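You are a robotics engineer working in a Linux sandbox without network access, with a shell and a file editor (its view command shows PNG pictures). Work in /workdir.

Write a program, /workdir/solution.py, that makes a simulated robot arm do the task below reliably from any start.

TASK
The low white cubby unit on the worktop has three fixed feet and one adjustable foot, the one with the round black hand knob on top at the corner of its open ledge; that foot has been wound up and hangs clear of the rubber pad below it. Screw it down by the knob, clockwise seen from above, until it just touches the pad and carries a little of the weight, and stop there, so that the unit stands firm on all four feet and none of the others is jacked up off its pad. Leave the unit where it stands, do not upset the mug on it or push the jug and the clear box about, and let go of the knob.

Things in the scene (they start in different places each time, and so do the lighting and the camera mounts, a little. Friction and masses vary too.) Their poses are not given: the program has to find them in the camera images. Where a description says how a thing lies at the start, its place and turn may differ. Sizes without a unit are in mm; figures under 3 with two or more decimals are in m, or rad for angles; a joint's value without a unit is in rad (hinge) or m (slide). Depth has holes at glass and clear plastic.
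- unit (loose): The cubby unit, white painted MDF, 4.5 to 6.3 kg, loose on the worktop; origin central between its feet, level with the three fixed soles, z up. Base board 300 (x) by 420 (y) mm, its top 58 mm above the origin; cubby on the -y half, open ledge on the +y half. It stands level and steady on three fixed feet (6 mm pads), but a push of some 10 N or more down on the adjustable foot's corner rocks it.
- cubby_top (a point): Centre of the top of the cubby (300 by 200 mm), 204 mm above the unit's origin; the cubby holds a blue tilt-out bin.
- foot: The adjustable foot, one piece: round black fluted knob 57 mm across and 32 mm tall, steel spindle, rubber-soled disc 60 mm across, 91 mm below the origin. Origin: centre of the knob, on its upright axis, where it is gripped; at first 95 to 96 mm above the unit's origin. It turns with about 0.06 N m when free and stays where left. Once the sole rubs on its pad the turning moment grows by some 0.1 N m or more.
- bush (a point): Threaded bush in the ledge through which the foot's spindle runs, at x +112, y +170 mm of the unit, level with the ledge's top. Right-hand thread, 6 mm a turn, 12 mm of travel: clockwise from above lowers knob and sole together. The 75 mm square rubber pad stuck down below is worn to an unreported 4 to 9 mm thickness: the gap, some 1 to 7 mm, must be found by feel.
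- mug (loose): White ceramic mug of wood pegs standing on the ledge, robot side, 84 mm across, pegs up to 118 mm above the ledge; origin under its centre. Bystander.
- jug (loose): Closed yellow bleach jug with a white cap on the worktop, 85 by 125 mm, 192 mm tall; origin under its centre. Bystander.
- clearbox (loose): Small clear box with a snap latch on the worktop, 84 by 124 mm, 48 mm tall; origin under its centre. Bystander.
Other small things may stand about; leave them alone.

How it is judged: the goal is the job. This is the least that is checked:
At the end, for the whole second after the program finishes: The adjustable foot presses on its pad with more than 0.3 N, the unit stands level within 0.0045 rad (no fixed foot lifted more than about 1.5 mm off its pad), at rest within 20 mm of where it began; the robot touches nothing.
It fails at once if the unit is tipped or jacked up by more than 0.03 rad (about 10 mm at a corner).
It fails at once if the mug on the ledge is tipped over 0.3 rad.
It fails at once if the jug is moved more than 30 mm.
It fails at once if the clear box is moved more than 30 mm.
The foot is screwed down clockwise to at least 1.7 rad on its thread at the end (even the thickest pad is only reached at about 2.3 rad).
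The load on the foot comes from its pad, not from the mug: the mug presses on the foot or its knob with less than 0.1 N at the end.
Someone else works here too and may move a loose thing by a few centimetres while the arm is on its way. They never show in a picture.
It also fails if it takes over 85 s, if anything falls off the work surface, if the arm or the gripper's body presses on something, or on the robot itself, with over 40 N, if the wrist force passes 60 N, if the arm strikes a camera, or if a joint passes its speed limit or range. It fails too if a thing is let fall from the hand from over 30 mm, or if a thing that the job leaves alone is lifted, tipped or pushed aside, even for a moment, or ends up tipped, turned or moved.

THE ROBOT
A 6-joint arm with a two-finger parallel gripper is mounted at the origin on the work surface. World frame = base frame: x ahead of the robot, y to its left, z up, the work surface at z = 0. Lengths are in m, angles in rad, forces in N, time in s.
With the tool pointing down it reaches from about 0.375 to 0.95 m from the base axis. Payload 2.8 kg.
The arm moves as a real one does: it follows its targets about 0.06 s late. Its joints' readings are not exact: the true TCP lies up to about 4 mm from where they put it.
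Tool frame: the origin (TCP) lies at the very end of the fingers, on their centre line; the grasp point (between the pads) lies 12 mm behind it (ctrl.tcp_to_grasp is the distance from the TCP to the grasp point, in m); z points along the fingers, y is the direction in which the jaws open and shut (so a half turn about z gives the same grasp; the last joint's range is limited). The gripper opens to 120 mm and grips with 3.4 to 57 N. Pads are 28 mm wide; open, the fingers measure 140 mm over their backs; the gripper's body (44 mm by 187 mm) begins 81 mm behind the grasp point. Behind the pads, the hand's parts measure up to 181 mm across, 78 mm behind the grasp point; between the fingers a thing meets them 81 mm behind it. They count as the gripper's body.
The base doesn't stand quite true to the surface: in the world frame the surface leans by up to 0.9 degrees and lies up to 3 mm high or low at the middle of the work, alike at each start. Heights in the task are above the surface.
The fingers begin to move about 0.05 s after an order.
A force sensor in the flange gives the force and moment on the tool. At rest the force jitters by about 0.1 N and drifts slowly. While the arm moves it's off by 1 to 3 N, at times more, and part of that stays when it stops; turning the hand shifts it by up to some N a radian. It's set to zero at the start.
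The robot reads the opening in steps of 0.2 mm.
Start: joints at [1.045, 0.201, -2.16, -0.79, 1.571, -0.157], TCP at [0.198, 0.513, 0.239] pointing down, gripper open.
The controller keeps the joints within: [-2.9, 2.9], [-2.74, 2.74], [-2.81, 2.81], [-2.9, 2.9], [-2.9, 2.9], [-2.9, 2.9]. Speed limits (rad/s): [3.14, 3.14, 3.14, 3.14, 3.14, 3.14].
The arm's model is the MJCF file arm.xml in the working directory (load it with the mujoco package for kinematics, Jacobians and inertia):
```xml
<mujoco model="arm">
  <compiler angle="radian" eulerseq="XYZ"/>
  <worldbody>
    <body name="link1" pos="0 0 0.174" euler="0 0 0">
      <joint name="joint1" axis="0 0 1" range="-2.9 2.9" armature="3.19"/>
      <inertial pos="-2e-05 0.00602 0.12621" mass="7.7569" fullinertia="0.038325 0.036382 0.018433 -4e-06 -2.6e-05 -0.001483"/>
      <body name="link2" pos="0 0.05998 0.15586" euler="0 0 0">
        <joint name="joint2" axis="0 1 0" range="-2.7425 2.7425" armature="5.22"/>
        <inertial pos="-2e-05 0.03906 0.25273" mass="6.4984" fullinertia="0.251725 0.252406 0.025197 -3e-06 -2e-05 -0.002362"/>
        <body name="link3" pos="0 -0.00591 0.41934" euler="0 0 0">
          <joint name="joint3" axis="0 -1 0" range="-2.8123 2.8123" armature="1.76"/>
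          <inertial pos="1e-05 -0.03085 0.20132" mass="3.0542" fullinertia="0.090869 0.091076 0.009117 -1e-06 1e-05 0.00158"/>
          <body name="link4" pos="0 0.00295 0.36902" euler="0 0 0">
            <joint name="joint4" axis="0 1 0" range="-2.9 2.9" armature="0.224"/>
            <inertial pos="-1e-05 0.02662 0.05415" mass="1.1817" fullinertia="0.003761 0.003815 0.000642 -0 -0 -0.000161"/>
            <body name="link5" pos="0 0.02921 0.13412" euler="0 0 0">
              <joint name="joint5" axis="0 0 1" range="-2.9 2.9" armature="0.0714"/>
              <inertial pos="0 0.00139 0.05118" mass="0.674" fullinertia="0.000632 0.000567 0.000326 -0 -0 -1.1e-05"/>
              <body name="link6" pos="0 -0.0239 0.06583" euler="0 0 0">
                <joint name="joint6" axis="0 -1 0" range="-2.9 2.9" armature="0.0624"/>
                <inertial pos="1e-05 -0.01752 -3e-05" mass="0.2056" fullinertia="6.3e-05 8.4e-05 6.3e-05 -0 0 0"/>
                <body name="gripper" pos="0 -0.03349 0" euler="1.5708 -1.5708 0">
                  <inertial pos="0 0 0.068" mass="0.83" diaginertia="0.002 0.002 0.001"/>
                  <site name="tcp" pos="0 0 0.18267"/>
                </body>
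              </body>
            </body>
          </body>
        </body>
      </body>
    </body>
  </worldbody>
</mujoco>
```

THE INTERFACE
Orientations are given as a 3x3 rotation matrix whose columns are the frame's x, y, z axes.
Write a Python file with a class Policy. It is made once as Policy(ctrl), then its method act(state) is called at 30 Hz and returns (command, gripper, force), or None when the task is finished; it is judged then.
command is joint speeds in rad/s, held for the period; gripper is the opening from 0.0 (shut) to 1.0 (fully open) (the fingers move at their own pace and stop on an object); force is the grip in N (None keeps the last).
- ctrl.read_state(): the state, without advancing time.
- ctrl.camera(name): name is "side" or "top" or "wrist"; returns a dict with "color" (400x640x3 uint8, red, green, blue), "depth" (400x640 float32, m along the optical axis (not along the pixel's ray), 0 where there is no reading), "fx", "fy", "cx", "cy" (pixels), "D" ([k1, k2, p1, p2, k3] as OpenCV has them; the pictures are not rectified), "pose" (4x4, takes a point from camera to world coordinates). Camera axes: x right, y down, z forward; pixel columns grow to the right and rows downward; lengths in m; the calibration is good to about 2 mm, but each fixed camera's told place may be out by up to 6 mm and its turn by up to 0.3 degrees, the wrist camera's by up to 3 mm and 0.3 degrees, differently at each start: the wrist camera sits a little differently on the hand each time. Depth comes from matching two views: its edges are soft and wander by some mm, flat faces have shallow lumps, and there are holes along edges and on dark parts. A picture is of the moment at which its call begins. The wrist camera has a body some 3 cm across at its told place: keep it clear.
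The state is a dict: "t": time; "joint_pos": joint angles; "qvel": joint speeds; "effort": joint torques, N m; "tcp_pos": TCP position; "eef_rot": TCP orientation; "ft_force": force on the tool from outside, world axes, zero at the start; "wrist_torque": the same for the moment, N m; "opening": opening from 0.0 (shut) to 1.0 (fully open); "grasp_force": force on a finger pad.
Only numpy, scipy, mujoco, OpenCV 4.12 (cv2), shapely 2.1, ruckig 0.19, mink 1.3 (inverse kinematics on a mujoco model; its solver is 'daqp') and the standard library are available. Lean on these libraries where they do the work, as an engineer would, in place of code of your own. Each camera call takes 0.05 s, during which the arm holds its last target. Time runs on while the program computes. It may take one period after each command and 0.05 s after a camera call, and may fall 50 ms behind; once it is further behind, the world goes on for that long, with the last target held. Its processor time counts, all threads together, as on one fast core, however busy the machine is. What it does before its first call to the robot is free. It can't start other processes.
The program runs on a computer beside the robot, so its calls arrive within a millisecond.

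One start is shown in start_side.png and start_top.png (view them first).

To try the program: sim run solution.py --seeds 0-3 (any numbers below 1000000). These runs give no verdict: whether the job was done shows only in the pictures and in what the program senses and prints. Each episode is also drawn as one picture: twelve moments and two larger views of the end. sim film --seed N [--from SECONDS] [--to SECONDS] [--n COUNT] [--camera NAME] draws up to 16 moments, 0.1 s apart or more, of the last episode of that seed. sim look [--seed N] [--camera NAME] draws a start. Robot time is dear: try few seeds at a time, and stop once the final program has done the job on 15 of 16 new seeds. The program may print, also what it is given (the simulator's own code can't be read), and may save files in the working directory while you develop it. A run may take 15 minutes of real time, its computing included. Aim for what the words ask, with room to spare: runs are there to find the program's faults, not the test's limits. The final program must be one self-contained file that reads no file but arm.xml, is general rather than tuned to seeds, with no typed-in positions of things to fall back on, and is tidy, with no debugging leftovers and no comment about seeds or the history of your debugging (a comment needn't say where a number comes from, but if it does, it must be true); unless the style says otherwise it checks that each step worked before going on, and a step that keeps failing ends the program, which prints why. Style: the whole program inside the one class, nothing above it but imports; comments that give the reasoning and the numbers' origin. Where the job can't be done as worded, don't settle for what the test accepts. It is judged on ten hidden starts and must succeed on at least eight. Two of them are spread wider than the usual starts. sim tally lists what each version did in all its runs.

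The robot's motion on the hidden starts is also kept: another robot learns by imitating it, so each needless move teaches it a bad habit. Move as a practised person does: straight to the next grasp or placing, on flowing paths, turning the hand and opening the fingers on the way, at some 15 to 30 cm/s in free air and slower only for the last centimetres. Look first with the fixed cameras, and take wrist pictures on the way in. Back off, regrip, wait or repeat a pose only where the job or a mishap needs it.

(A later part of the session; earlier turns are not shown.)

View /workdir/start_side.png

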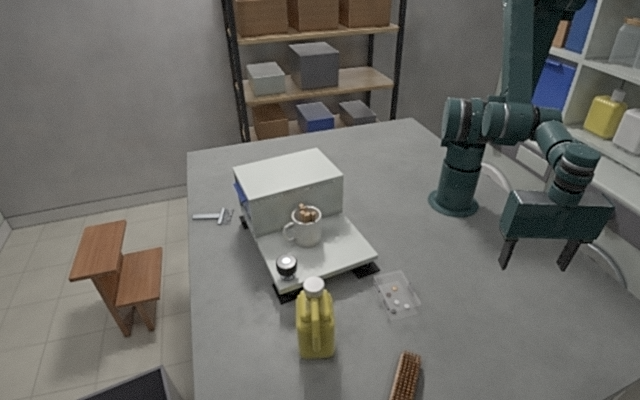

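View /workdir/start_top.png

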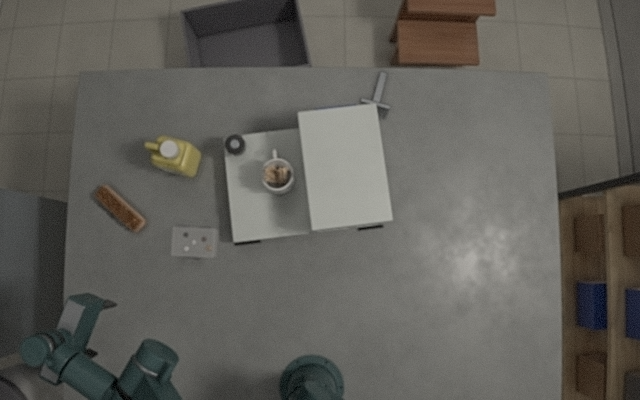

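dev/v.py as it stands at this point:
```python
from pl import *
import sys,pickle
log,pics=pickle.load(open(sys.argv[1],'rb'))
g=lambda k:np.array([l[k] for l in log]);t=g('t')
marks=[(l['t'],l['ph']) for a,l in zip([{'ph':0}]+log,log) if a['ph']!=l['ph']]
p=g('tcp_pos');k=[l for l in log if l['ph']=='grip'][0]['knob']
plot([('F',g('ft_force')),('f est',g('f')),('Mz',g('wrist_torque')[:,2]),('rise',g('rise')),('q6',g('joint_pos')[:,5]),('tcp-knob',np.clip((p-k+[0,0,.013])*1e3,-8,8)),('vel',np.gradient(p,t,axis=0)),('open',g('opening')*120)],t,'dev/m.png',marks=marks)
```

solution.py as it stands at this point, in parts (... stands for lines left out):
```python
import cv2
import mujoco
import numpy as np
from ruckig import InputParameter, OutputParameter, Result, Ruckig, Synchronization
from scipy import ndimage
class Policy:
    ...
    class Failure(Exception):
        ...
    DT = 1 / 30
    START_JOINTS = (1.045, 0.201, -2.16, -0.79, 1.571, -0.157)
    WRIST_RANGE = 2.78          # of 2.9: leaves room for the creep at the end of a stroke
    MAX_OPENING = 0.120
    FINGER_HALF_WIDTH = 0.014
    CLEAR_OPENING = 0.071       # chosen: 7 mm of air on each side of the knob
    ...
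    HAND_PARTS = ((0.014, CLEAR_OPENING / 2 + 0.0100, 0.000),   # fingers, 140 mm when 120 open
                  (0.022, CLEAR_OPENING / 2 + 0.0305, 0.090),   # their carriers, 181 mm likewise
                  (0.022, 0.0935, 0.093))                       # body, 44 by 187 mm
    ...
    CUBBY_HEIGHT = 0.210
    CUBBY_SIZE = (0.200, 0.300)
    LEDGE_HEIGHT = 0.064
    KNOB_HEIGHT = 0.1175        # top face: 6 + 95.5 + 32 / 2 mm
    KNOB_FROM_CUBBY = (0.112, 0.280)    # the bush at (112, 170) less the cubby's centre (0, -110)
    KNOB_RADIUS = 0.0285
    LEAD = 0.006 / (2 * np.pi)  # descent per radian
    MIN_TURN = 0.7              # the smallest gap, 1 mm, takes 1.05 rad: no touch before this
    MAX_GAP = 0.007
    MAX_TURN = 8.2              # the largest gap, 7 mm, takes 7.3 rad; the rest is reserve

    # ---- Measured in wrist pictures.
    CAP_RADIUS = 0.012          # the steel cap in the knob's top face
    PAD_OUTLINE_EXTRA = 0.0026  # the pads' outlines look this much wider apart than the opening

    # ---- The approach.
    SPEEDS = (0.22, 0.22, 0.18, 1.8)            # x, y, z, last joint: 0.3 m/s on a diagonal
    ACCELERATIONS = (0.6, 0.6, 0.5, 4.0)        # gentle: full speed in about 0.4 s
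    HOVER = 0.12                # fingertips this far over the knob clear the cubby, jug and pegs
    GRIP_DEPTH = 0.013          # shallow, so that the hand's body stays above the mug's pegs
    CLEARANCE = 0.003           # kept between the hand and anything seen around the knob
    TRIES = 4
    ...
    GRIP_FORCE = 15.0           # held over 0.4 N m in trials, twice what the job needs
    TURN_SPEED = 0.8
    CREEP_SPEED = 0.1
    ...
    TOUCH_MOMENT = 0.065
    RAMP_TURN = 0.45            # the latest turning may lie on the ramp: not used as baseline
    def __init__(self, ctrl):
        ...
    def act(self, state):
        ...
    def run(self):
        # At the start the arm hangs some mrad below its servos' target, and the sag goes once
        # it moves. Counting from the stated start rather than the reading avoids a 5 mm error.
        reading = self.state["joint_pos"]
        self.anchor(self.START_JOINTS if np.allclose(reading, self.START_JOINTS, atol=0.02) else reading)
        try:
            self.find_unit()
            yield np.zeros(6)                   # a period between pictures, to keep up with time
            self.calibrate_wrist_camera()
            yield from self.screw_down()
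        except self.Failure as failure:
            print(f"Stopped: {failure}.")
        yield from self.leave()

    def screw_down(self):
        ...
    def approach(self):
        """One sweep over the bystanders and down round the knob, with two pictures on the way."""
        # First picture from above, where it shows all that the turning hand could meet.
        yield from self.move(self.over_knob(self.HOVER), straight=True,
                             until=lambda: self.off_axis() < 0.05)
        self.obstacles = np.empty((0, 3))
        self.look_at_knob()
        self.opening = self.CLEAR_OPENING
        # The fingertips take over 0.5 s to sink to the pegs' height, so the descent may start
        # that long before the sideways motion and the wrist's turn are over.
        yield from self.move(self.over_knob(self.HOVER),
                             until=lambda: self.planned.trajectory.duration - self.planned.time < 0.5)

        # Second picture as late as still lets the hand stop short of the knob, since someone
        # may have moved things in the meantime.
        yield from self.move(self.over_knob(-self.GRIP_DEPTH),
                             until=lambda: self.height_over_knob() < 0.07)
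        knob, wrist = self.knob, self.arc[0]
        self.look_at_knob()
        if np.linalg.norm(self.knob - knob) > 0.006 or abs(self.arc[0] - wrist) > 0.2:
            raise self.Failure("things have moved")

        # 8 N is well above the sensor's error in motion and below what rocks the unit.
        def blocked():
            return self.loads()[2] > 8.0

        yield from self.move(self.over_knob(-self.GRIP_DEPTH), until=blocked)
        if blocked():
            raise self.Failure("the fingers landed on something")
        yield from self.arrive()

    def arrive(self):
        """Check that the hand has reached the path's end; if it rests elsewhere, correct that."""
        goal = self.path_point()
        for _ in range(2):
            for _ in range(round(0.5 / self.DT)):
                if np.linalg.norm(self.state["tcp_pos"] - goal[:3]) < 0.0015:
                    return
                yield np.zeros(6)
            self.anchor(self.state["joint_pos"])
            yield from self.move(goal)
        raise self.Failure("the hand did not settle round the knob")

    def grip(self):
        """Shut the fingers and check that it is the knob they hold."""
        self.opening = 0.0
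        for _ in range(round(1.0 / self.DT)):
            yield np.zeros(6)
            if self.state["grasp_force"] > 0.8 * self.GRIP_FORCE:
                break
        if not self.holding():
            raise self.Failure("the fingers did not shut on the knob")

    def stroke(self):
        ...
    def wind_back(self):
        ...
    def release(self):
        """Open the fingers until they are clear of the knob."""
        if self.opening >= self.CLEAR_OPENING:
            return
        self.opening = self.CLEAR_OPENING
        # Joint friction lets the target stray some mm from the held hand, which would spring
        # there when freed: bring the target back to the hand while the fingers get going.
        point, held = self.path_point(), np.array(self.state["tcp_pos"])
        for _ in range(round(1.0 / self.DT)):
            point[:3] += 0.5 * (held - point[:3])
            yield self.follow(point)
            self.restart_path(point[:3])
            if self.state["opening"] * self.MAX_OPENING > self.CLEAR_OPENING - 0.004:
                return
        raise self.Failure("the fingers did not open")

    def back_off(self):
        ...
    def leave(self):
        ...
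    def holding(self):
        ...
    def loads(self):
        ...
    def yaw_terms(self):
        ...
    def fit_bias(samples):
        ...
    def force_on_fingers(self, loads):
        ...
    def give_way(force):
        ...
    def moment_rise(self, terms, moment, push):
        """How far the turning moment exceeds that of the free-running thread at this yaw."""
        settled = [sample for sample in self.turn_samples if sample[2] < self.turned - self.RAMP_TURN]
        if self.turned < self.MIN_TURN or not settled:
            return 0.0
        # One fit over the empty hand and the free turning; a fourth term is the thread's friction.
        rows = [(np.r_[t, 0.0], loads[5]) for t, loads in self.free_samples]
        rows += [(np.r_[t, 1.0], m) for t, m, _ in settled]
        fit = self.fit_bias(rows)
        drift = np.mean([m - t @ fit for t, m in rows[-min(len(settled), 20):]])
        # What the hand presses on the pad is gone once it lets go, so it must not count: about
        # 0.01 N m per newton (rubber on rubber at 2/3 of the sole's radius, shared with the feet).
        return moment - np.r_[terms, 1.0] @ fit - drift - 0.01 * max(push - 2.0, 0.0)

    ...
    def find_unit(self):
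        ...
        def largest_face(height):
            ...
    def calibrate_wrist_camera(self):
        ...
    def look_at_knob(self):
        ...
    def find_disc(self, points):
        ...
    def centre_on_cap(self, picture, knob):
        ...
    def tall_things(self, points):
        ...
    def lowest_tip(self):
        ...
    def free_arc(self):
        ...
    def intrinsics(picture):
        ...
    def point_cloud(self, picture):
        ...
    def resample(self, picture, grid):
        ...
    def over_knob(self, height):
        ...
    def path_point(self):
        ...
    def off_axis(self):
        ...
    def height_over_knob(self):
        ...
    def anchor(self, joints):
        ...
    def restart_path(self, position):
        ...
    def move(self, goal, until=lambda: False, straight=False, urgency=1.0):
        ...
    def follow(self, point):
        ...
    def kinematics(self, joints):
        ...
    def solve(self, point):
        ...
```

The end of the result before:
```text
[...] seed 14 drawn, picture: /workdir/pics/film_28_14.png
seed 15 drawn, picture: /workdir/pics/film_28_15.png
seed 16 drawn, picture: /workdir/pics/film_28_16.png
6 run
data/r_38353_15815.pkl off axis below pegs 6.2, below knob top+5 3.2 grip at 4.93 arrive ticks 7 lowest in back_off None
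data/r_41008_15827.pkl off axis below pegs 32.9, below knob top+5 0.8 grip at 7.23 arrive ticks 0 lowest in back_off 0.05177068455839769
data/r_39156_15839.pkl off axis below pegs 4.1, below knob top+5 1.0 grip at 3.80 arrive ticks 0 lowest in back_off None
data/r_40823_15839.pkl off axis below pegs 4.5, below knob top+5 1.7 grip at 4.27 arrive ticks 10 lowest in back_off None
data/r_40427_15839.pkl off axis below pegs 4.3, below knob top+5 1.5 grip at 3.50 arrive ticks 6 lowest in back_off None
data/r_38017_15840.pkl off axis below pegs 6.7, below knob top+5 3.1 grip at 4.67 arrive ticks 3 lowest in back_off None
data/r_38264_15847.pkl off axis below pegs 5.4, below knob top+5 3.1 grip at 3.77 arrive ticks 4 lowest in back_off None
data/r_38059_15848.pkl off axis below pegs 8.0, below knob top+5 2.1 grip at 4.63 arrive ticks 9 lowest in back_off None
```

```bash
cd /workdir; python - <<'E'
import pickle,glob,cv2,numpy as np
rows=[]
for f in ('38017','38059','40823'):
    log,pics=pickle.load(open(glob.glob(f'data/r_{f}*')[0],'rb'))
    rows.append(np.hstack([c['color'][...,::-1] for n,c,s in pics[2:4]]))
cv2.imwrite('dev/w.png',np.vstack(rows))
E
python dev/v.py data/r_38059*
```

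View /workdir/dev/w.png

View /workdir/dev/m.png

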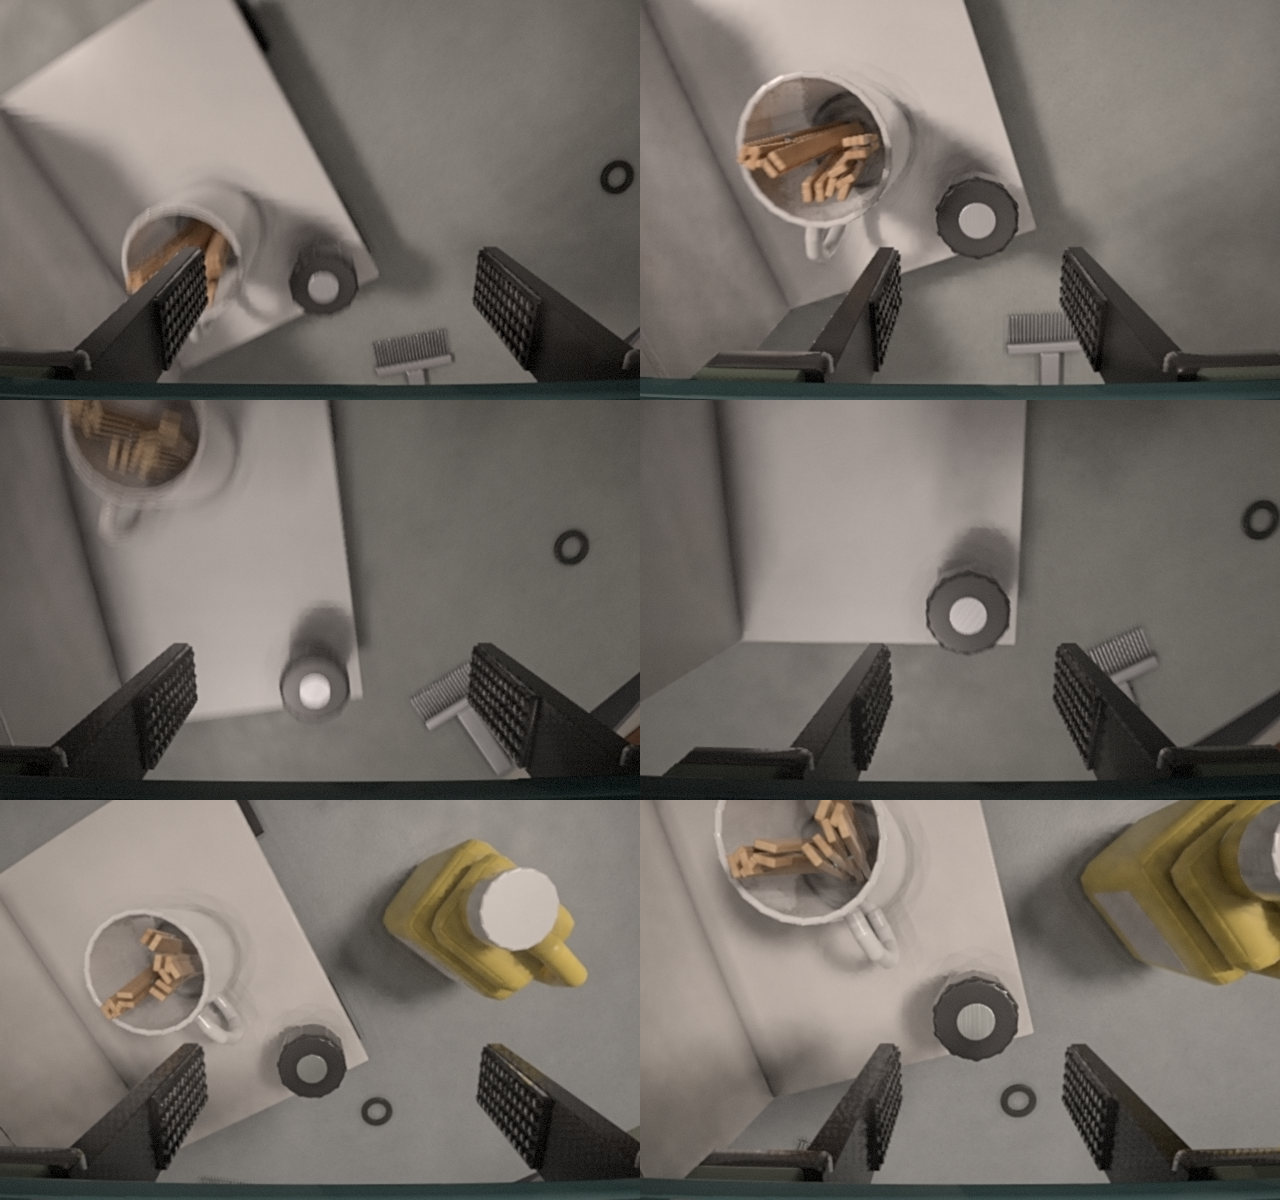

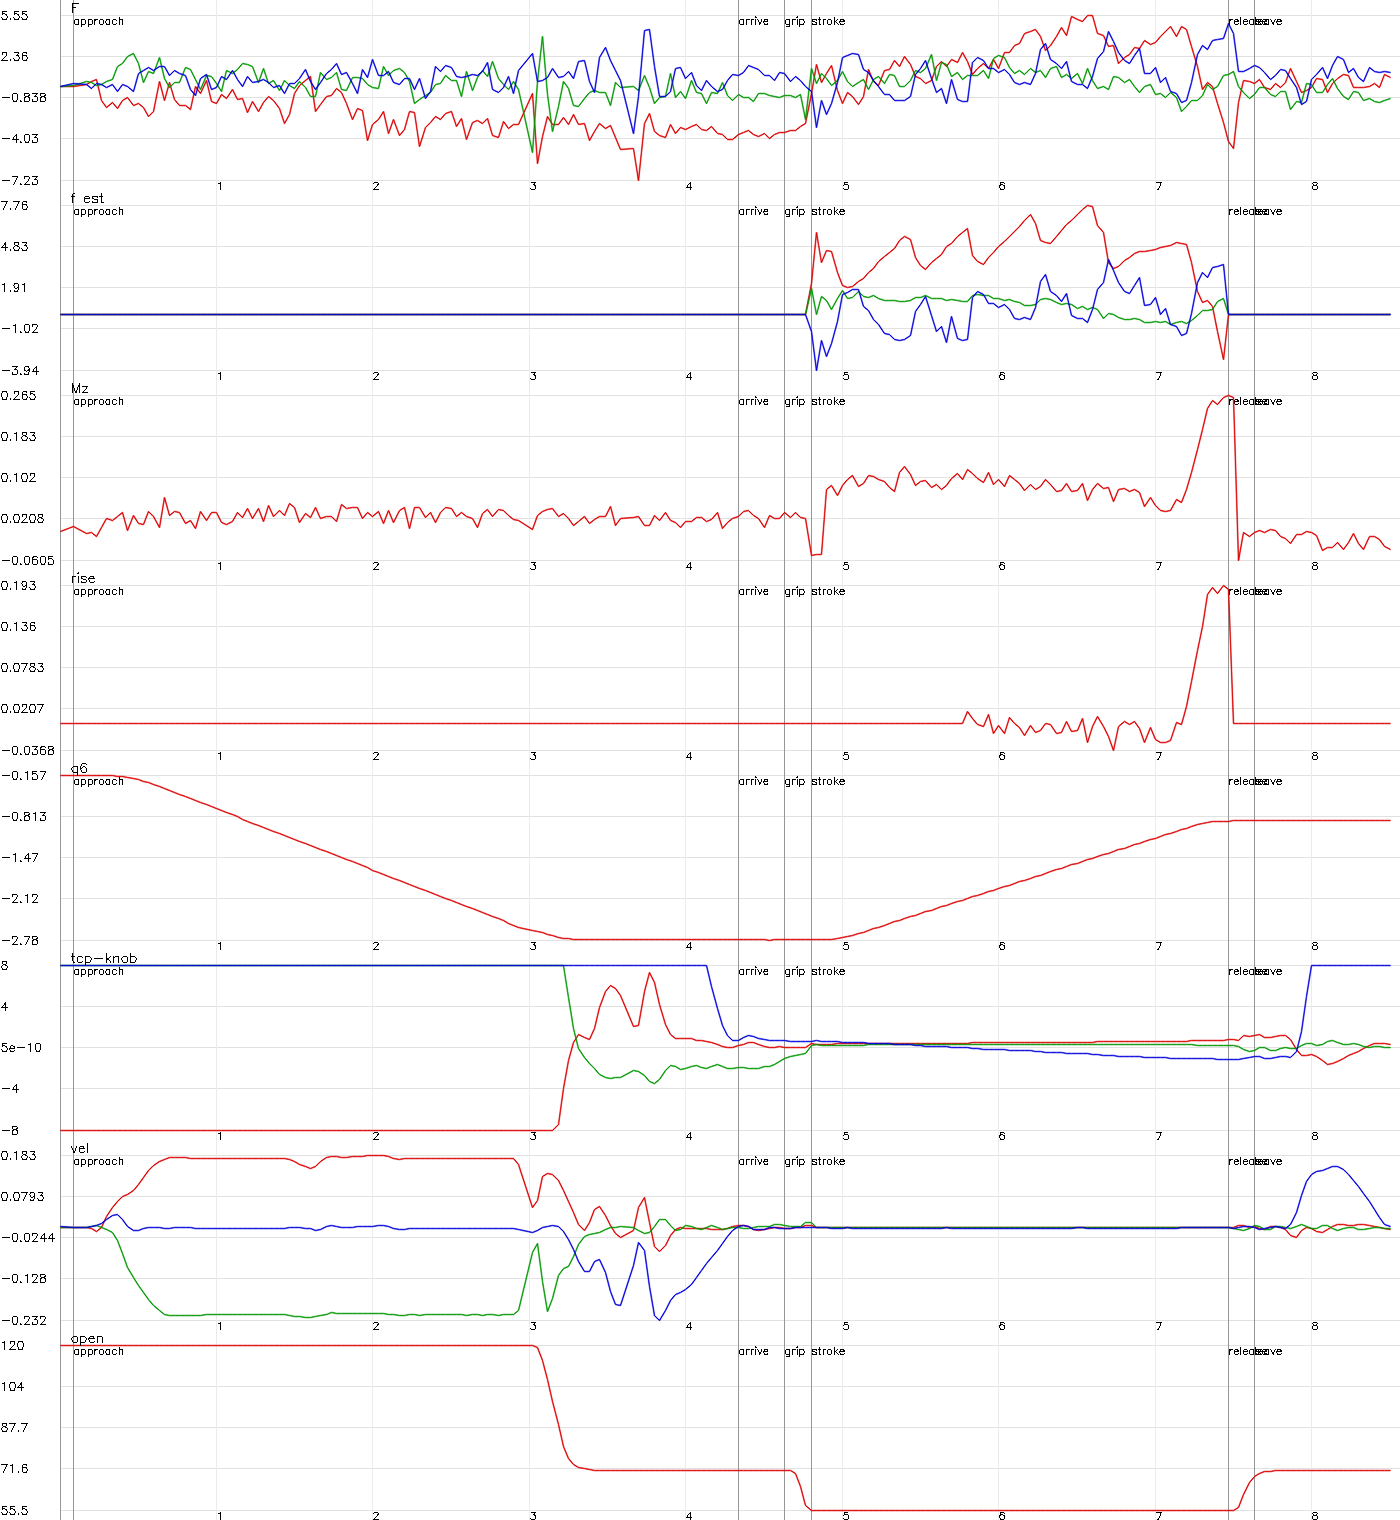

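```bash
cd /workdir; python - <<'E'
s=open('solution.py').read()
def rep(a,b):
    global s
    assert s.count(a)==1,(s.count(a),a)
    s=s.replace(a,b)
rep("""        # may have moved things in the meantime.
""","""        # may have moved things in the meantime. Up to 10 mm can be put right on the way down;
        # motion blur in the first picture accounts for half of that.
""")
rep("> 0.006 or abs","> 0.010 or abs")
rep("""            for _ in range(round(0.5 / self.DT)):
                if np.linalg.norm(self.state["tcp_pos"] - goal[:3]) < 0.0015:
""","""            for _ in range(round(1.0 / self.DT)):
                # Tightest along the pads, where the shutting jaws do not centre the hand.
                error = (self.state["tcp_pos"] - goal[:3]) @ self.state["eef_rot"]
                if np.all(np.abs(error) < (0.0015, 0.0025, 0.0025)):
""")
rep("""        # What the hand presses on the pad is gone once it lets go, so it must not count: about
        # 0.01 N m per newton (rubber on rubber at 2/3 of the sole's radius, shared with the feet).
""","""        # What the hand presses on the pad is gone once it lets go, so it must not count. The
        # estimate of 0.01 N m per newton is for a sole rubbing at a mean radius of 20 mm, with
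        # the other feet taking a share; the first 2 N may be sensor error.
""")
rep("""    MAX_GAP = 0.007
""","""    MAX_GAP = 0.007             # between the sole and the most worn pad
""")
rep("""        # At the start the arm hangs some mrad below its servos' target, and the sag goes once
        # it moves. Counting from the stated start rather than the reading avoids a 5 mm error.
""","""        # The first reading is some mrad off the servos' target, which the arm closes on once it
        # moves. Counting from the stated start rather than that reading avoids a 5 mm error.
""")
open('solution.py','w').write(s)
E
cat solution.py; awk 'length>105' solution.py
```

```text
import cv2
import mujoco
import numpy as np
from ruckig import InputParameter, OutputParameter, Result, Ruckig, Synchronization
from scipy import ndimage


class Policy:
    """Screw the cubby unit's adjustable foot down until it just carries weight.

    The top camera finds the unit, two wrist pictures on the way in centre the hand on the
    knob, and the last joint turns it while the hand sinks with the thread. The sole's touch
    is felt as a rise of the turning moment. The job is written as generators that yield one
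    joint-speed command per control period. Units are m, rad, N and s.
    """

    class Failure(Exception):
        """A step could not be done; the message says why."""

    # ---- The robot, from its description.
    DT = 1 / 30
    START_JOINTS = (1.045, 0.201, -2.16, -0.79, 1.571, -0.157)
    WRIST_RANGE = 2.78          # of 2.9: leaves room for the creep at the end of a stroke
    MAX_OPENING = 0.120
    FINGER_HALF_WIDTH = 0.014
    CLEAR_OPENING = 0.071       # chosen: 7 mm of air on each side of the knob
    # The hand at that opening as boxes: half size along tool x and y, underside above the tips.
    HAND_PARTS = ((0.014, CLEAR_OPENING / 2 + 0.0100, 0.000),   # fingers, 140 mm when 120 open
                  (0.022, CLEAR_OPENING / 2 + 0.0305, 0.090),   # their carriers, 181 mm likewise
                  (0.022, 0.0935, 0.093))                       # body, 44 by 187 mm

    # ---- The unit, from its description. Heights are above the worktop (6 mm pads included).
    CUBBY_HEIGHT = 0.210
    CUBBY_SIZE = (0.200, 0.300)
    LEDGE_HEIGHT = 0.064
    KNOB_HEIGHT = 0.1175        # top face: 6 + 95.5 + 32 / 2 mm
    KNOB_FROM_CUBBY = (0.112, 0.280)    # the bush at (112, 170) less the cubby's centre (0, -110)
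    KNOB_RADIUS = 0.0285
    LEAD = 0.006 / (2 * np.pi)  # descent per radian
    MIN_TURN = 0.7              # the smallest gap, 1 mm, takes 1.05 rad: no touch before this
    MAX_GAP = 0.007             # between the sole and the most worn pad
    MAX_TURN = 8.2              # the largest gap, 7 mm, takes 7.3 rad; the rest is reserve

    # ---- Measured in wrist pictures.
    CAP_RADIUS = 0.012          # the steel cap in the knob's top face
    PAD_OUTLINE_EXTRA = 0.0026  # the pads' outlines look this much wider apart than the opening

    # ---- The approach.
    SPEEDS = (0.22, 0.22, 0.18, 1.8)            # x, y, z, last joint: 0.3 m/s on a diagonal
    ACCELERATIONS = (0.6, 0.6, 0.5, 4.0)        # gentle: full speed in about 0.4 s
    HOVER = 0.12                # fingertips this far over the knob clear the cubby, jug and pegs
    GRIP_DEPTH = 0.013          # shallow, so that the hand's body stays above the mug's pegs
    CLEARANCE = 0.003           # kept between the hand and anything seen around the knob
    TRIES = 4

    # ---- The turning.
    GRIP_FORCE = 15.0           # held over 0.4 N m in trials, twice what the job needs
    TURN_SPEED = 0.8
    CREEP_SPEED = 0.1
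    # In trials the moment rose by about 0.25 N m over 0.2 to 0.4 rad after the touch and then
    # levelled off, as it must once a fixed foot lifts. Reacting to this much, which is below
    # the 0.1 N m promised and several times the noise, stops the knob part way up that ramp.
    TOUCH_MOMENT = 0.065
    RAMP_TURN = 0.45            # the latest turning may lie on the ramp: not used as baseline

    def __init__(self, ctrl):
        self.ctrl = ctrl
        self.model = mujoco.MjModel.from_xml_path("arm.xml")
        self.data = mujoco.MjData(self.model)
        self.tcp = self.model.site("tcp").id

        # The path is planned in (x, y, z, last joint).
        self.planner = Ruckig(4, self.DT)
        self.plan, self.planned = InputParameter(4), OutputParameter(4)
        self.plan.max_velocity = self.SPEEDS

        self.state = None
        self.opening = self.MAX_OPENING
        self.q_ref = None                   # the servos' target: the sum of the speeds sent
        self.up = np.array([0.0, 0.0, 1.0])  # worktop normal = axis of the spindle
        self.camera_shift = np.zeros(3)     # true less told place of the wrist camera, tool axes
        self.knob = None                    # centre of the knob's top face
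        self.obstacles = np.empty((0, 3))
        self.arc = (-self.WRIST_RANGE, self.WRIST_RANGE)   # free range of the last joint
        self.turned = 0.0                   # how far the knob has been screwed down
        self.free_samples = []              # (yaw terms, loads) with nothing in the hand
        self.turn_samples = []              # (yaw terms, turning moment, turned) while turning
        self.job = self.run()

    def act(self, state):
        self.state = state
        speeds = next(self.job, None)
        if speeds is None:
            return None
        return speeds, self.opening / self.MAX_OPENING, self.GRIP_FORCE

    # ------------------------------------------------------------------ the job

    def run(self):
        # The first reading is some mrad off the servos' target, which the arm closes on once it
        # moves. Counting from the stated start rather than that reading avoids a 5 mm error.
        reading = self.state["joint_pos"]
        self.anchor(self.START_JOINTS if np.allclose(reading, self.START_JOINTS, atol=0.02) else reading)
        try:
            self.find_unit()
            yield np.zeros(6)                   # a period between pictures, to keep up with time
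            self.calibrate_wrist_camera()
            yield from self.screw_down()
        except self.Failure as failure:
            print(f"Stopped: {failure}.")
        yield from self.leave()

    def screw_down(self):
        """Grip and turn, stroke by stroke; after a mishap, look again from above."""
        way_in, mishaps = self.approach, 0
        while self.turned < self.MAX_TURN - 0.1:
            try:
                yield from way_in()
                yield from self.grip()
                if (yield from self.stroke()):
                    return
                way_in = self.wind_back
            except self.Failure as failure:
                mishaps += 1
                if mishaps == self.TRIES:
                    raise
                print(f"Trying again: {failure}.")
                yield from self.back_off()
                way_in = self.approach
        raise self.Failure(f"no touch felt in {self.turned:.1f} rad of turning")

    def approach(self):
        """One sweep over the bystanders and down round the knob, with two pictures on the way."""
        # First picture from above, where it shows all that the turning hand could meet.
        yield from self.move(self.over_knob(self.HOVER), straight=True,
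                             until=lambda: self.off_axis() < 0.05)
        self.obstacles = np.empty((0, 3))
        self.look_at_knob()
        self.opening = self.CLEAR_OPENING
        # The fingertips take over 0.5 s to sink to the pegs' height, so the descent may start
        # that long before the sideways motion and the wrist's turn are over.
        yield from self.move(self.over_knob(self.HOVER),
                             until=lambda: self.planned.trajectory.duration - self.planned.time < 0.5)

        # Second picture as late as still lets the hand stop short of the knob, since someone
        # may have moved things in the meantime. Up to 10 mm can be put right on the way down;
        # motion blur in the first picture accounts for half of that.
        yield from self.move(self.over_knob(-self.GRIP_DEPTH),
                             until=lambda: self.height_over_knob() < 0.07)
        knob, wrist = self.knob, self.arc[0]
        self.look_at_knob()
        if np.linalg.norm(self.knob - knob) > 0.010 or abs(self.arc[0] - wrist) > 0.2:
            raise self.Failure("things have moved")

        # 8 N is well above the sensor's error in motion and below what rocks the unit.
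        def blocked():
            return self.loads()[2] > 8.0

        yield from self.move(self.over_knob(-self.GRIP_DEPTH), until=blocked)
        if blocked():
            raise self.Failure("the fingers landed on something")
        yield from self.arrive()

    def arrive(self):
        """Check that the hand has reached the path's end; if it rests elsewhere, correct that."""
        goal = self.path_point()
        for _ in range(2):
            for _ in range(round(1.0 / self.DT)):
                # Tightest along the pads, where the shutting jaws do not centre the hand.
                error = (self.state["tcp_pos"] - goal[:3]) @ self.state["eef_rot"]
                if np.all(np.abs(error) < (0.0015, 0.0025, 0.0025)):
                    return
                yield np.zeros(6)
            self.anchor(self.state["joint_pos"])
            yield from self.move(goal)
        raise self.Failure("the hand did not settle round the knob")

    def grip(self):
        """Shut the fingers and check that it is the knob they hold."""
        self.opening = 0.0
        for _ in range(round(1.0 / self.DT)):
            yield np.zeros(6)
            if self.state["grasp_force"] > 0.8 * self.GRIP_FORCE:
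                break
        if not self.holding():
            raise self.Failure("the fingers did not shut on the knob")

    def stroke(self):
        """Turn clockwise to the end of the free arc; True if the sole touched on the way."""
        point = self.path_point()
        end = min(self.arc[1], point[3] + self.MAX_TURN - self.turned)
        bias = self.fit_bias(self.free_samples)
        begun, speed, rises, creep = self.turned, 0.0, [], None
        try:
            while creep is not None or point[3] < end:
                terms, loads = self.yaw_terms(), self.loads()
                force = self.force_on_fingers(loads - terms @ bias)
                if np.linalg.norm(force) > 25.0 or not self.holding():
                    raise self.Failure("the grip on the knob jammed or was lost")

                # The first 0.1 rad only takes up the play, and shows too small a moment.
                if self.turned - begun > 0.1:
                    self.turn_samples.append((terms, loads[5], self.turned))
                rises.append(self.moment_rise(terms, loads[5], force[2]))

                # A rise is believed only if it lasts through 0.2 s of creeping.
                if creep is not None:
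                    creep.append(rises[-1])
                    if len(creep) == 6:
                        if np.mean(creep) > self.TOUCH_MOMENT:
                            print(f"Foot on its pad after {self.turned:.2f} rad: the turning "
                                  f"moment is up by {np.mean(creep):.2f} N m.")
                            return True
                        creep = None
                elif np.mean(rises[-2:]) > self.TOUCH_MOMENT:
                    creep = []

                if creep is not None:
                    speed = self.CREEP_SPEED
                else:                           # ease in and out at 3 rad/s^2
                    braking = np.sqrt(2 * 3.0 * max(end - point[3], 0.0))
                    speed = min(speed + 3.0 * self.DT, self.TURN_SPEED, braking)
                self.turned += speed * self.DT
                self.knob = self.knob - self.up * self.LEAD * speed * self.DT
                point[:3] += (self.give_way(force) - self.up * self.LEAD * speed) * self.DT
                point[3] += speed * self.DT
                yield self.follow(point)
            return False
        finally:
            self.restart_path(point[:3])

    def wind_back(self):
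        """Let go and turn the wrist back, no further than the largest gap could still need."""
        yield from self.release()
        wrist = max(self.arc[0], self.arc[1] - (self.MAX_TURN - self.turned))
        yield from self.move([*self.over_knob(-self.GRIP_DEPTH)[:3], wrist])
        yield from self.arrive()

    def release(self):
        """Open the fingers until they are clear of the knob."""
        if self.opening >= self.CLEAR_OPENING:
            return
        self.opening = self.CLEAR_OPENING
        # Joint friction lets the target stray some mm from the held hand, which would spring
        # there when freed: bring the target back to the hand while the fingers get going.
        point, held = self.path_point(), np.array(self.state["tcp_pos"])
        for _ in range(round(1.0 / self.DT)):
            point[:3] += 0.5 * (held - point[:3])
            yield self.follow(point)
            self.restart_path(point[:3])
            if self.state["opening"] * self.MAX_OPENING > self.CLEAR_OPENING - 0.004:
                return
        raise self.Failure("the fingers did not open")

    def back_off(self):
        """Brake hard, rise straight clear of the bystanders and go back over the knob."""
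        yield from self.release()
        goal = self.path_point()
        goal[2] = self.over_knob(self.HOVER)[2]
        yield from self.move(goal, urgency=3.0)
        yield from self.move(self.over_knob(self.HOVER), straight=True)

    def leave(self):
        """Let go and lift the fingers straight off the knob."""
        try:
            yield from self.release()
        except self.Failure as failure:
            print(f"Stopped: {failure}.")
            return
        if self.knob is not None:
            goal = self.path_point()
            goal[2] = max(goal[2], self.knob[2] + 0.05)
            yield from self.move(goal)

    # ------------------------------------------------------------------ feeling

    def holding(self):
        width = self.state["opening"] * self.MAX_OPENING
        return (abs(width - 2 * self.KNOB_RADIUS) < 0.005
                and self.state["grasp_force"] > 0.5 * self.GRIP_FORCE)

    def loads(self):
        """Force, and moment about world x, y and the hand's axis (resisting clockwise > 0)."""
        moment = self.state["wrist_torque"]
        return np.r_[self.state["ft_force"], moment[:2], -moment @ self.state["eef_rot"][:, 2]]

    def yaw_terms(self):
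        """The sensor's offset turns with the hand, so it is linear in (1, cos yaw, sin yaw)."""
        return np.r_[1.0, self.state["eef_rot"][:2, 0]]

    @staticmethod
    def fit_bias(samples):
        """Fit loads to yaw terms; a weak pull towards zero keeps the fit tame in unseen yaws."""
        terms, loads = (np.array(column) for column in zip(*samples))
        return np.linalg.solve(terms.T @ terms + 0.05 * np.eye(terms.shape[1]), terms.T @ loads)

    def force_on_fingers(self, loads):
        """Force from the knob. Sideways it is taken from the bending moment at the flange,
        which in trials drifted much less with the hand's turning than the force did."""
        lever = self.model.site_pos[self.tcp][2] - self.GRIP_DEPTH / 2
        return np.array([-loads[4] / lever, loads[3] / lever, loads[2]])

    @staticmethod
    def give_way(force):
        """Hand velocity that lets the knob lead. It aims at a 1 N pull, since a push could rock
        the sole on to its pad early, and ignores a harmless 2.5 N sideways.
< truncated lines 307-314 >
...not settled:
            return 0.0
        # One fit over the empty hand and the free turning; a fourth term is the thread's friction.
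        rows = [(np.r_[t, 0.0], loads[5]) for t, loads in self.free_samples]
        rows += [(np.r_[t, 1.0], m) for t, m, _ in settled]
        fit = self.fit_bias(rows)
        drift = np.mean([m - t @ fit for t, m in rows[-min(len(settled), 20):]])
        # What the hand presses on the pad is gone once it lets go, so it must not count. The
        # estimate of 0.01 N m per newton is for a sole rubbing at a mean radius of 20 mm, with
        # the other feet taking a share; the first 2 N may be sensor error.
        return moment - np.r_[terms, 1.0] @ fit - drift - 0.01 * max(push - 2.0, 0.0)

    # ------------------------------------------------------------------ seeing

    def find_unit(self):
        """Find the worktop's plane, the cubby and from them the knob in the top picture."""
        points, valid = self.point_cloud(self.ctrl.camera("top"))
        table = points[valid & (np.abs(points[..., 2]) < 0.03)]
        if len(table) < 1000:
            raise self.Failure("the worktop is not in the top picture")
        for tolerance in (0.01, 0.005, 0.003):
            design = np.c_[table[:, :2], np.ones(len(table))]
            plane = np.linalg.lstsq(design, table[:, 2], rcond=None)[0]
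            table = table[np.abs(design @ plane - table[:, 2]) < tolerance]
        self.up = np.r_[-plane[:2], 1.0] / np.hypot(1.0, np.linalg.norm(plane[:2]))
        heights = points[..., 2] - points[..., :2] @ plane[:2] - plane[2]

        def largest_face(height):
            labels, count = ndimage.label(valid & (np.abs(heights - height) < 0.008))
            if count == 0:
                raise self.Failure("the unit is not in the top picture")
            return points[labels == 1 + np.argmax(np.bincount(labels.ravel())[1:])][:, :2]

        centre, size, degrees = cv2.minAreaRect(largest_face(self.CUBBY_HEIGHT).astype(np.float32))
        if np.abs(np.sort(size) - self.CUBBY_SIZE).max() > 0.04:
            raise self.Failure("nothing in the top picture has the cubby's size")
        # The unit's y axis runs along the cubby's short side, towards the ledge.
        angle = np.radians(degrees + (90.0 if size[0] > size[1] else 0.0))
        y_axis = np.array([np.cos(angle), np.sin(angle)])
        y_axis *= np.sign(y_axis @ (largest_face(self.LEDGE_HEIGHT).mean(axis=0) - centre))
        x_axis = np.array([y_axis[1], -y_axis[0]])
        xy = centre + self.KNOB_FROM_CUBBY[0] * x_axis + self.KNOB_FROM_CUBBY[1] * y_axis
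        self.knob = np.r_[xy, xy @ plane[:2] + plane[2] + self.KNOB_HEIGHT]

    def calibrate_wrist_camera(self):
        """Find where the wrist camera really sits, from where it sees the two fingertips.

        Its told place is up to 3 mm out. Gripping that far off the knob's axis would make the
        hand drag the knob round a circle, with side forces of some 10 N on the unit.
        """
        picture = self.ctrl.camera("wrist")
        state = self.ctrl.read_state()
        tip, axes = state["tcp_pos"], state["eef_rot"]
        half_opening = state["opening"] * self.MAX_OPENING / 2
        step, reach = 0.0002, 30                # 0.2 mm cells, searched 6 mm each way
        cells = np.arange(-90, 91) * step
        seen = []
        for side in (-1, 1):
            # View of the fingertip's plane about the pad's corner: the dark finger lies towards
            # greater rows and columns. Its end face and its pad give one edge each.
            corner = np.array([self.FINGER_HALF_WIDTH, side * half_opening])
            x, y = np.meshgrid(corner[0] - cells, corner[1] + side * cells, indexing="ij")
            view = self.resample(picture, tip + np.dstack([x, y]) @ axes[:, :2].T)
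            down, across = np.gradient(-ndimage.gaussian_filter(np.log(view + 10.0), 1.5))
            end_edge = np.roll(ndimage.uniform_filter1d(down, 25, axis=1), -25, axis=1)
            pad_edge = np.roll(ndimage.uniform_filter1d(across, 40, axis=0), -35, axis=0)
            window = (slice(90 - reach, 91 + reach),) * 2
            score = (np.clip(end_edge, 0, None) * np.clip(pad_edge, 0, None))[window]
            row, column = np.array(np.unravel_index(np.argmax(score), score.shape)) - reach
            seen.append(corner + step * np.array([-row, side * column]))

        # The fingers' apparent spread gives the camera's height, their middle its place.
        told = axes.T @ (picture["pose"][:3, 3] - tip)
        scale = (seen[1][1] - seen[0][1]) / (2 * half_opening + self.PAD_OUTLINE_EXTRA)
        middle = np.mean(seen, axis=0)
        shift = np.r_[[self.FINGER_HALF_WIDTH, 0.0] - told[:2] - (middle - told[:2]) / scale,
                      -told[2] * (1 - 1 / scale)]
        if np.abs(shift).max() < 0.0055 and abs(seen[0][0] - seen[1][0]) < 0.0015:
            self.camera_shift = shift
        else:
            print("Fingertips not made out: going by the wrist camera's told place.")

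    def look_at_knob(self):
        """Take a wrist picture; update the knob's place, the obstacles and the free arc."""
        tip, axes = self.state["tcp_pos"], self.state["eef_rot"]
        picture = dict(self.ctrl.camera("wrist"))
        picture["pose"] = np.array(picture["pose"])
        picture["pose"][:3, 3] += axes @ self.camera_shift
        points, valid = self.point_cloud(picture)

        # Drop the hand itself, and the smeared points along steps in depth.
        in_tool = (points - tip) @ axes
        hand = valid & (np.abs(in_tool[..., 0]) < 0.03) & (in_tool[..., 2] < 0.008)
        valid &= ~ndimage.binary_dilation(hand, iterations=3)
        depth = np.where(valid, picture["depth"][::2, ::2], np.nan)
        valid &= ~(np.hypot(*np.gradient(depth)) > 0.008)
        points = points[valid]

        self.knob = self.centre_on_cap(picture, self.find_disc(points))
        self.obstacles = np.vstack([self.obstacles, self.tall_things(points)])
        self.arc = self.free_arc()

    def find_disc(self, points):
        """The knob's top: a level disc at its known height over the ledge, near where expected."""
        cell, reach = 0.003, 33                 # 10 cm each way: the unit may have been moved
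        near = points - self.knob
        near = near[np.abs(near[:, :2]).max(axis=1) < cell * reach]
        rise = self.KNOB_HEIGHT - self.LEDGE_HEIGHT - self.turned * self.LEAD
        ledge = near[np.abs(near[:, 2] + rise) < 0.025, 2]
        if len(ledge) < 200:
            raise self.Failure("the ledge is not in the wrist picture")
        band = near[np.abs(near[:, 2] - np.median(ledge) - rise) < 0.007]
        grid = np.zeros((2 * reach + 1,) * 2, np.float32)
        grid[tuple(np.rint(band[:, :2] / cell).astype(int).T + reach)] = 1.0
        # Walls crossing the band leave only thin lines in the grid; the knob fills a disc.
        disc = cv2.getStructuringElement(cv2.MORPH_ELLIPSE, (19, 19)).astype(np.float32)
        filled = cv2.filter2D(grid, -1, disc / disc.sum(), borderType=cv2.BORDER_CONSTANT)
        if filled.max() < 0.45:
            raise self.Failure("the knob is not in the wrist picture")
        xy = (np.array(np.unravel_index(np.argmax(filled), filled.shape)) - reach) * cell
        top = band[np.linalg.norm(band[:, :2] - xy, axis=1) < 0.022]
        return self.knob + np.r_[xy, np.median(top[:, 2])]

    def centre_on_cap(self, picture, knob):
        """Refine the centre on the bright cap, whose outline is far sharper than any depth edge."""
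        step = 0.00025
        cells = np.arange(-104, 105) * step
        x, y = np.meshgrid(cells, cells, indexing="ij")
        view = self.resample(picture, knob + np.dstack([x, y, np.zeros_like(x)]))
        radius = np.hypot(x, y)[40:-40, 40:-40]     # leaves 10 mm each way to search
        cap = np.clip((self.CAP_RADIUS - radius) / 0.001 + 0.5, 0.0, 1.0).astype(np.float32)
        _, match, _, (column, row) = cv2.minMaxLoc(cv2.matchTemplate(view, cap, cv2.TM_CCOEFF_NORMED))
        if match < 0.5:
            print("Knob's cap not made out: going by depth alone.")
            return knob
        return knob + step * np.array([row - 40, column - 40, 0.0])

    def tall_things(self, points):
        """Those points, other than the knob's, that the turning hand might reach."""
        distance = np.linalg.norm(points[:, :2] - self.knob[:2], axis=1)
        return points[(distance > self.KNOB_RADIUS + 0.007) & (distance < 0.11)
                      & (points[:, 2] > self.lowest_tip() - self.CLEARANCE)]

    def lowest_tip(self):
        """Height of the fingertips once the largest gap has been closed."""
        return self.knob[2] - self.GRIP_DEPTH - max(self.MAX_GAP - self.turned * self.LEAD, 0.0)

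    def free_arc(self):
        """The longest range of the last joint over which the lowered hand meets nothing."""
        wrists = np.linspace(-self.WRIST_RANGE, self.WRIST_RANGE, 57)
        joints = self.solve(self.over_knob(-self.GRIP_DEPTH))
        offsets = self.obstacles[:, :2] - self.knob[:2]
        heights = self.obstacles[:, 2] - self.lowest_tip() + self.CLEARANCE
        free = []
        for wrist in wrists:
            axes = self.kinematics(np.r_[joints[:5], wrist])[1]
            x, y = np.abs(offsets @ axes[:2, :2]).T - self.CLEARANCE
            inside = np.any([(x < half_x) & (y < half_y) & (heights > underside)
                             for half_x, half_y, underside in self.HAND_PARTS], axis=0)
            free.append(inside.sum() < 5)       # a few stray points are noise
        runs = [wrists[run] for run, in ndimage.find_objects(ndimage.label(free)[0])]
        longest = max((np.ptp(run) for run in runs), default=0.0)
        if longest < 0.6:
            raise self.Failure("there is no room to turn the hand about the knob")
        # Arcs repeat every half turn: of those about as long, take the nearest.
        run = min((run for run in runs if np.ptp(run) > longest - 0.25),
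                  key=lambda run: abs(run[0] - self.arc[0]))
        return run[0], run[-1]

    @staticmethod
    def intrinsics(picture):
        matrix = np.array([[picture["fx"], 0, picture["cx"]], [0, picture["fy"], picture["cy"]], [0, 0, 1]])
        return matrix, np.asarray(picture["D"], float)

    def point_cloud(self, picture):
        """World points of every second pixel, and which of them have a depth reading."""
        depth = picture["depth"][::2, ::2]
        rows, columns = 2.0 * np.indices(depth.shape)
        rays = cv2.undistortPoints(np.dstack([columns, rows]).reshape(-1, 1, 2), *self.intrinsics(picture))
        local = np.dstack([rays.reshape(*depth.shape, 2), np.ones(depth.shape)]) * depth[..., None]
        return local @ picture["pose"][:3, :3].T + picture["pose"][:3, 3], depth > 0

    def resample(self, picture, grid):
        """Brightness of the picture at a grid of world points."""
        local = (grid - picture["pose"][:3, 3]) @ picture["pose"][:3, :3]
        matrix, distortion = self.intrinsics(picture)
        pixels = cv2.projectPoints(local.reshape(-1, 3), np.zeros(3), np.zeros(3), matrix, distortion)[0]
        grey = cv2.cvtColor(picture["color"], cv2.COLOR_RGB2GRAY).astype(np.float32)
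        return cv2.remap(grey, pixels.reshape(*grid.shape[:2], 2).astype(np.float32), None, cv2.INTER_LINEAR)

    # ------------------------------------------------------------------ moving

    def over_knob(self, height):
        """Path point on the knob's axis, with the wrist wound back for a full stroke."""
        return np.r_[self.knob + height * self.up, self.arc[0]]

    def path_point(self):
        return np.array(self.plan.current_position)

    def off_axis(self):
        return np.linalg.norm(self.path_point()[:2] - self.knob[:2])

    def height_over_knob(self):
        return self.path_point()[2] - self.knob[2]

    def anchor(self, joints):
        """Take these joints as the servos' present target."""
        self.q_ref = np.array(joints, float)
        self.restart_path(self.kinematics(self.q_ref)[0])

    def restart_path(self, position):
        self.plan.current_position = [*position, self.q_ref[5]]
        self.plan.current_velocity = self.plan.current_acceleration = [0.0] * 4

    def move(self, goal, until=lambda: False, straight=False, urgency=1.0):
        """Head for the goal with an empty hand, in a straight line or each axis at its own pace.
        Ending early on `until` keeps the velocity, so the next move blends in. The force
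        sensor's offset is learnt on the way."""
        self.plan.target_position = list(goal)
        self.plan.synchronization = Synchronization.Phase if straight else Synchronization.No
        self.plan.max_acceleration = urgency * np.array(self.ACCELERATIONS)
        self.plan.max_jerk = urgency / 0.15 * np.array(self.plan.max_acceleration)  # 0.15 s ramps
        while True:
            self.free_samples.append((self.yaw_terms(), self.loads()))
            result = self.planner.update(self.plan, self.planned)
            self.planned.pass_to_input(self.plan)
            yield self.follow(self.path_point())
            if result != Result.Working or until():
                return

    def follow(self, point):
        """Joint speeds that take the servos' target to the path point in one period. The servos
        close the last error themselves; feeding the readings back only hunts against friction."""
        speeds = np.clip((self.solve(point) - self.q_ref) / self.DT, -2.5, 2.5)    # limit: 3.14
        self.q_ref = self.q_ref + speeds * self.DT
        return speeds

    def kinematics(self, joints):
        self.data.qpos[:] = joints
        mujoco.mj_kinematics(self.model, self.data)
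        mujoco.mj_comPos(self.model, self.data)
        return self.data.site_xpos[self.tcp].copy(), self.data.site_xmat[self.tcp].reshape(3, 3).copy()

    def solve(self, point):
        """Joints for a path point, the hand along the spindle: Newton steps on the first five."""
        joints = np.r_[self.q_ref[:5], point[3]]
        jacobian = np.zeros((6, 6))
        for _ in range(3):
            position, axes = self.kinematics(joints)
            mujoco.mj_jacSite(self.model, self.data, jacobian[:3], jacobian[3:], self.tcp)
            # Only a tenth of the tilt per step, so that the hand leans to the worktop gently.
            tilt = 0.1 * np.cross(axes[:, 2], -self.up)
            rows = np.vstack([jacobian[:3], axes[:, :2].T @ jacobian[3:]])[:, :5]
            joints[:5] += np.linalg.solve(rows, np.r_[point[:3] - position, axes[:, :2].T @ tilt])
        return joints
        matrix = np.array([[picture["fx"], 0, picture["cx"]], [0, picture["fy"], picture["cy"]], [0, 0, 1]])
        rays = cv2.undistortPoints(np.dstack([columns, rows]).reshape(-1, 1, 2), *self.intrinsics(picture))
        return cv2.remap(grey, pixels.reshape(*grid.shape[:2], 2).astype(np.float32), None, cv2.INTER_LINEAR)
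```

```bash
cd /workdir; python - <<'E'
s=open('solution.py').read()
def rep(a,b):
    global s
    assert s.count(a)==1,(s.count(a),a)
    s=s.replace(a,b)
rep("""        return points[(distance > self.KNOB_RADIUS + 0.007) & (distance < 0.11)
""","""        # The knob's outline is allowed 12 mm for blur; the fingers' backs reach 17 mm past it.
        return points[(distance > self.KNOB_RADIUS + 0.012) & (distance < 0.11)
""")
rep("""        matrix = np.array([[picture["fx"], 0, picture["cx"]], [0, picture["fy"], picture["cy"]], [0, 0, 1]])
""","""        matrix = np.array([[picture["fx"], 0, picture["cx"]],
                           [0, picture["fy"], picture["cy"]],
                           [0, 0, 1]])
""")
rep("""        rays = cv2.undistortPoints(np.dstack([columns, rows]).reshape(-1, 1, 2), *self.intrinsics(picture))
""","""        pixels = np.dstack([columns, rows]).reshape(-1, 1, 2)
        rays = cv2.undistortPoints(pixels, *self.intrinsics(picture))
""")
rep("""        return cv2.remap(grey, pixels.reshape(*grid.shape[:2], 2).astype(np.float32), None, cv2.INTER_LINEAR)
""","""        pixels = pixels.reshape(*grid.shape[:2], 2).astype(np.float32)
        return cv2.remap(grey, pixels, None, cv2.INTER_LINEAR)
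""")
rep("""        self.anchor(self.START_JOINTS if np.allclose(reading, self.START_JOINTS, atol=0.02) else reading)
""","""        as_stated = np.allclose(reading, self.START_JOINTS, atol=0.02)
        self.anchor(self.START_JOINTS if as_stated else reading)
""")
open('solution.py','w').write(s)
E
cat > dev/margins.py <<'E'
import pickle,glob,numpy as np
s=open('solution.py').read()
s=s.replace("        if filled.max() <","        print('fill %.2f'%filled.max(),end=' ')\n        if filled.max() <").replace("        if match <","        print('match %.2f'%match,end=' ')\n        if match <").replace("            if count == 0:","            print(np.sort(np.bincount(labels.ravel())[1:])[-2:],end=' ')\n            if count == 0:").replace("        # The unit's y axis","        print((np.sort(size)*1e3).round(),end=' ')\n        # The unit's y axis")
exec(s)
for f in sorted(glob.glob('data/r_*')):
    log,pics=pickle.load(open(f,'rb'));it=iter(pics)
    class C:
        def camera(s,n):return next(it)[1]
        def read_state(s):return pics[1][2]
    p=Policy(C());p.find_unit();p.calibrate_wrist_camera();p.anchor(pics[2][2]['joint_pos'])
    for k in (2,3): p.state=pics[k][2];p.look_at_knob()
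    print(np.round(p.arc,2))
E
python dev/margins.py
```

```text
[   1 2296] [200. 289.] [   6 1560] fill 0.94 match 0.98 fill 0.96 match 0.98 [-2.78  2.78]
[   1 2141] [193. 293.] [   5 1358] fill 0.92 match 0.99 fill 0.93 match 0.99 [-2.78  2.78]
[   1 2073] [189. 290.] [   9 1337] fill 0.93 match 0.98 fill 0.95 match 0.99 [-2.78  2.78]
[   2 2144] [198. 289.] [   6 1489] fill 0.93 match 0.95 fill 0.94 match 0.99 [-2.78  2.78]
[   2 2194] [196. 298.] [   8 1478] fill 0.94 match 0.92 fill 0.95 match 0.98 [-2.78  2.78]
[   3 2129] [201. 294.] [   7 1505] fill 0.93 match 0.99 fill 0.96 match 0.99 [-2.78  2.78]
[   1 2102] [199. 298.] [   5 1498] fill 0.95 match 0.98 fill 0.96 match 0.98 [-2.78  2.78]
[   2 2101] [200. 295.] [   6 1472] fill 0.94 match 0.96 fill 0.95 match 0.98 [-2.78  2.78]
[   1 2180] [193. 292.] [   4 1397] fill 0.91 match 0.99 fill 0.93 match 0.98 [-2.78  2.78]
[   1 2223] [200. 297.] [   8 1607] fill 0.95 match 0.98 fill 0.96 match 0.98 [-2.78  2.78]
[   2 2168] [189. 295.] [   8 1411] fill 0.94 match 0.99 fill 0.95 match 0.99 [-2.78  2.78]
[   2 2195] [197. 295.] [   5 1555] fill 0.93 match 0.98 fill 0.94 match 0.98 [-2.78  2.78]
[   1 2163] [188. 295.] [  11 1456] fill 0.94 match 0.99 fill 0.92 match 0.99 [-2.78  2.78]
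[   1 2167] [197. 293.] [   9 1525] fill 0.93 match 0.97 fill 0.94 match 0.99 [-2.78  2.78]
[   2 2173] [192. 294.] [   3 1375] fill 0.93 match 0.98 fill 0.95 match 0.98 [-2.78  2.78]
[   3 2143] [197. 297.] [   9 1447] fill 0.95 match 0.98 fill 0.94 match 0.98 [-2.78  2.78]
[   5 2108] [193. 286.] [   7 1509] fill 0.93 match 0.99 fill 0.95 match 0.99 [-2.78  2.78]
```

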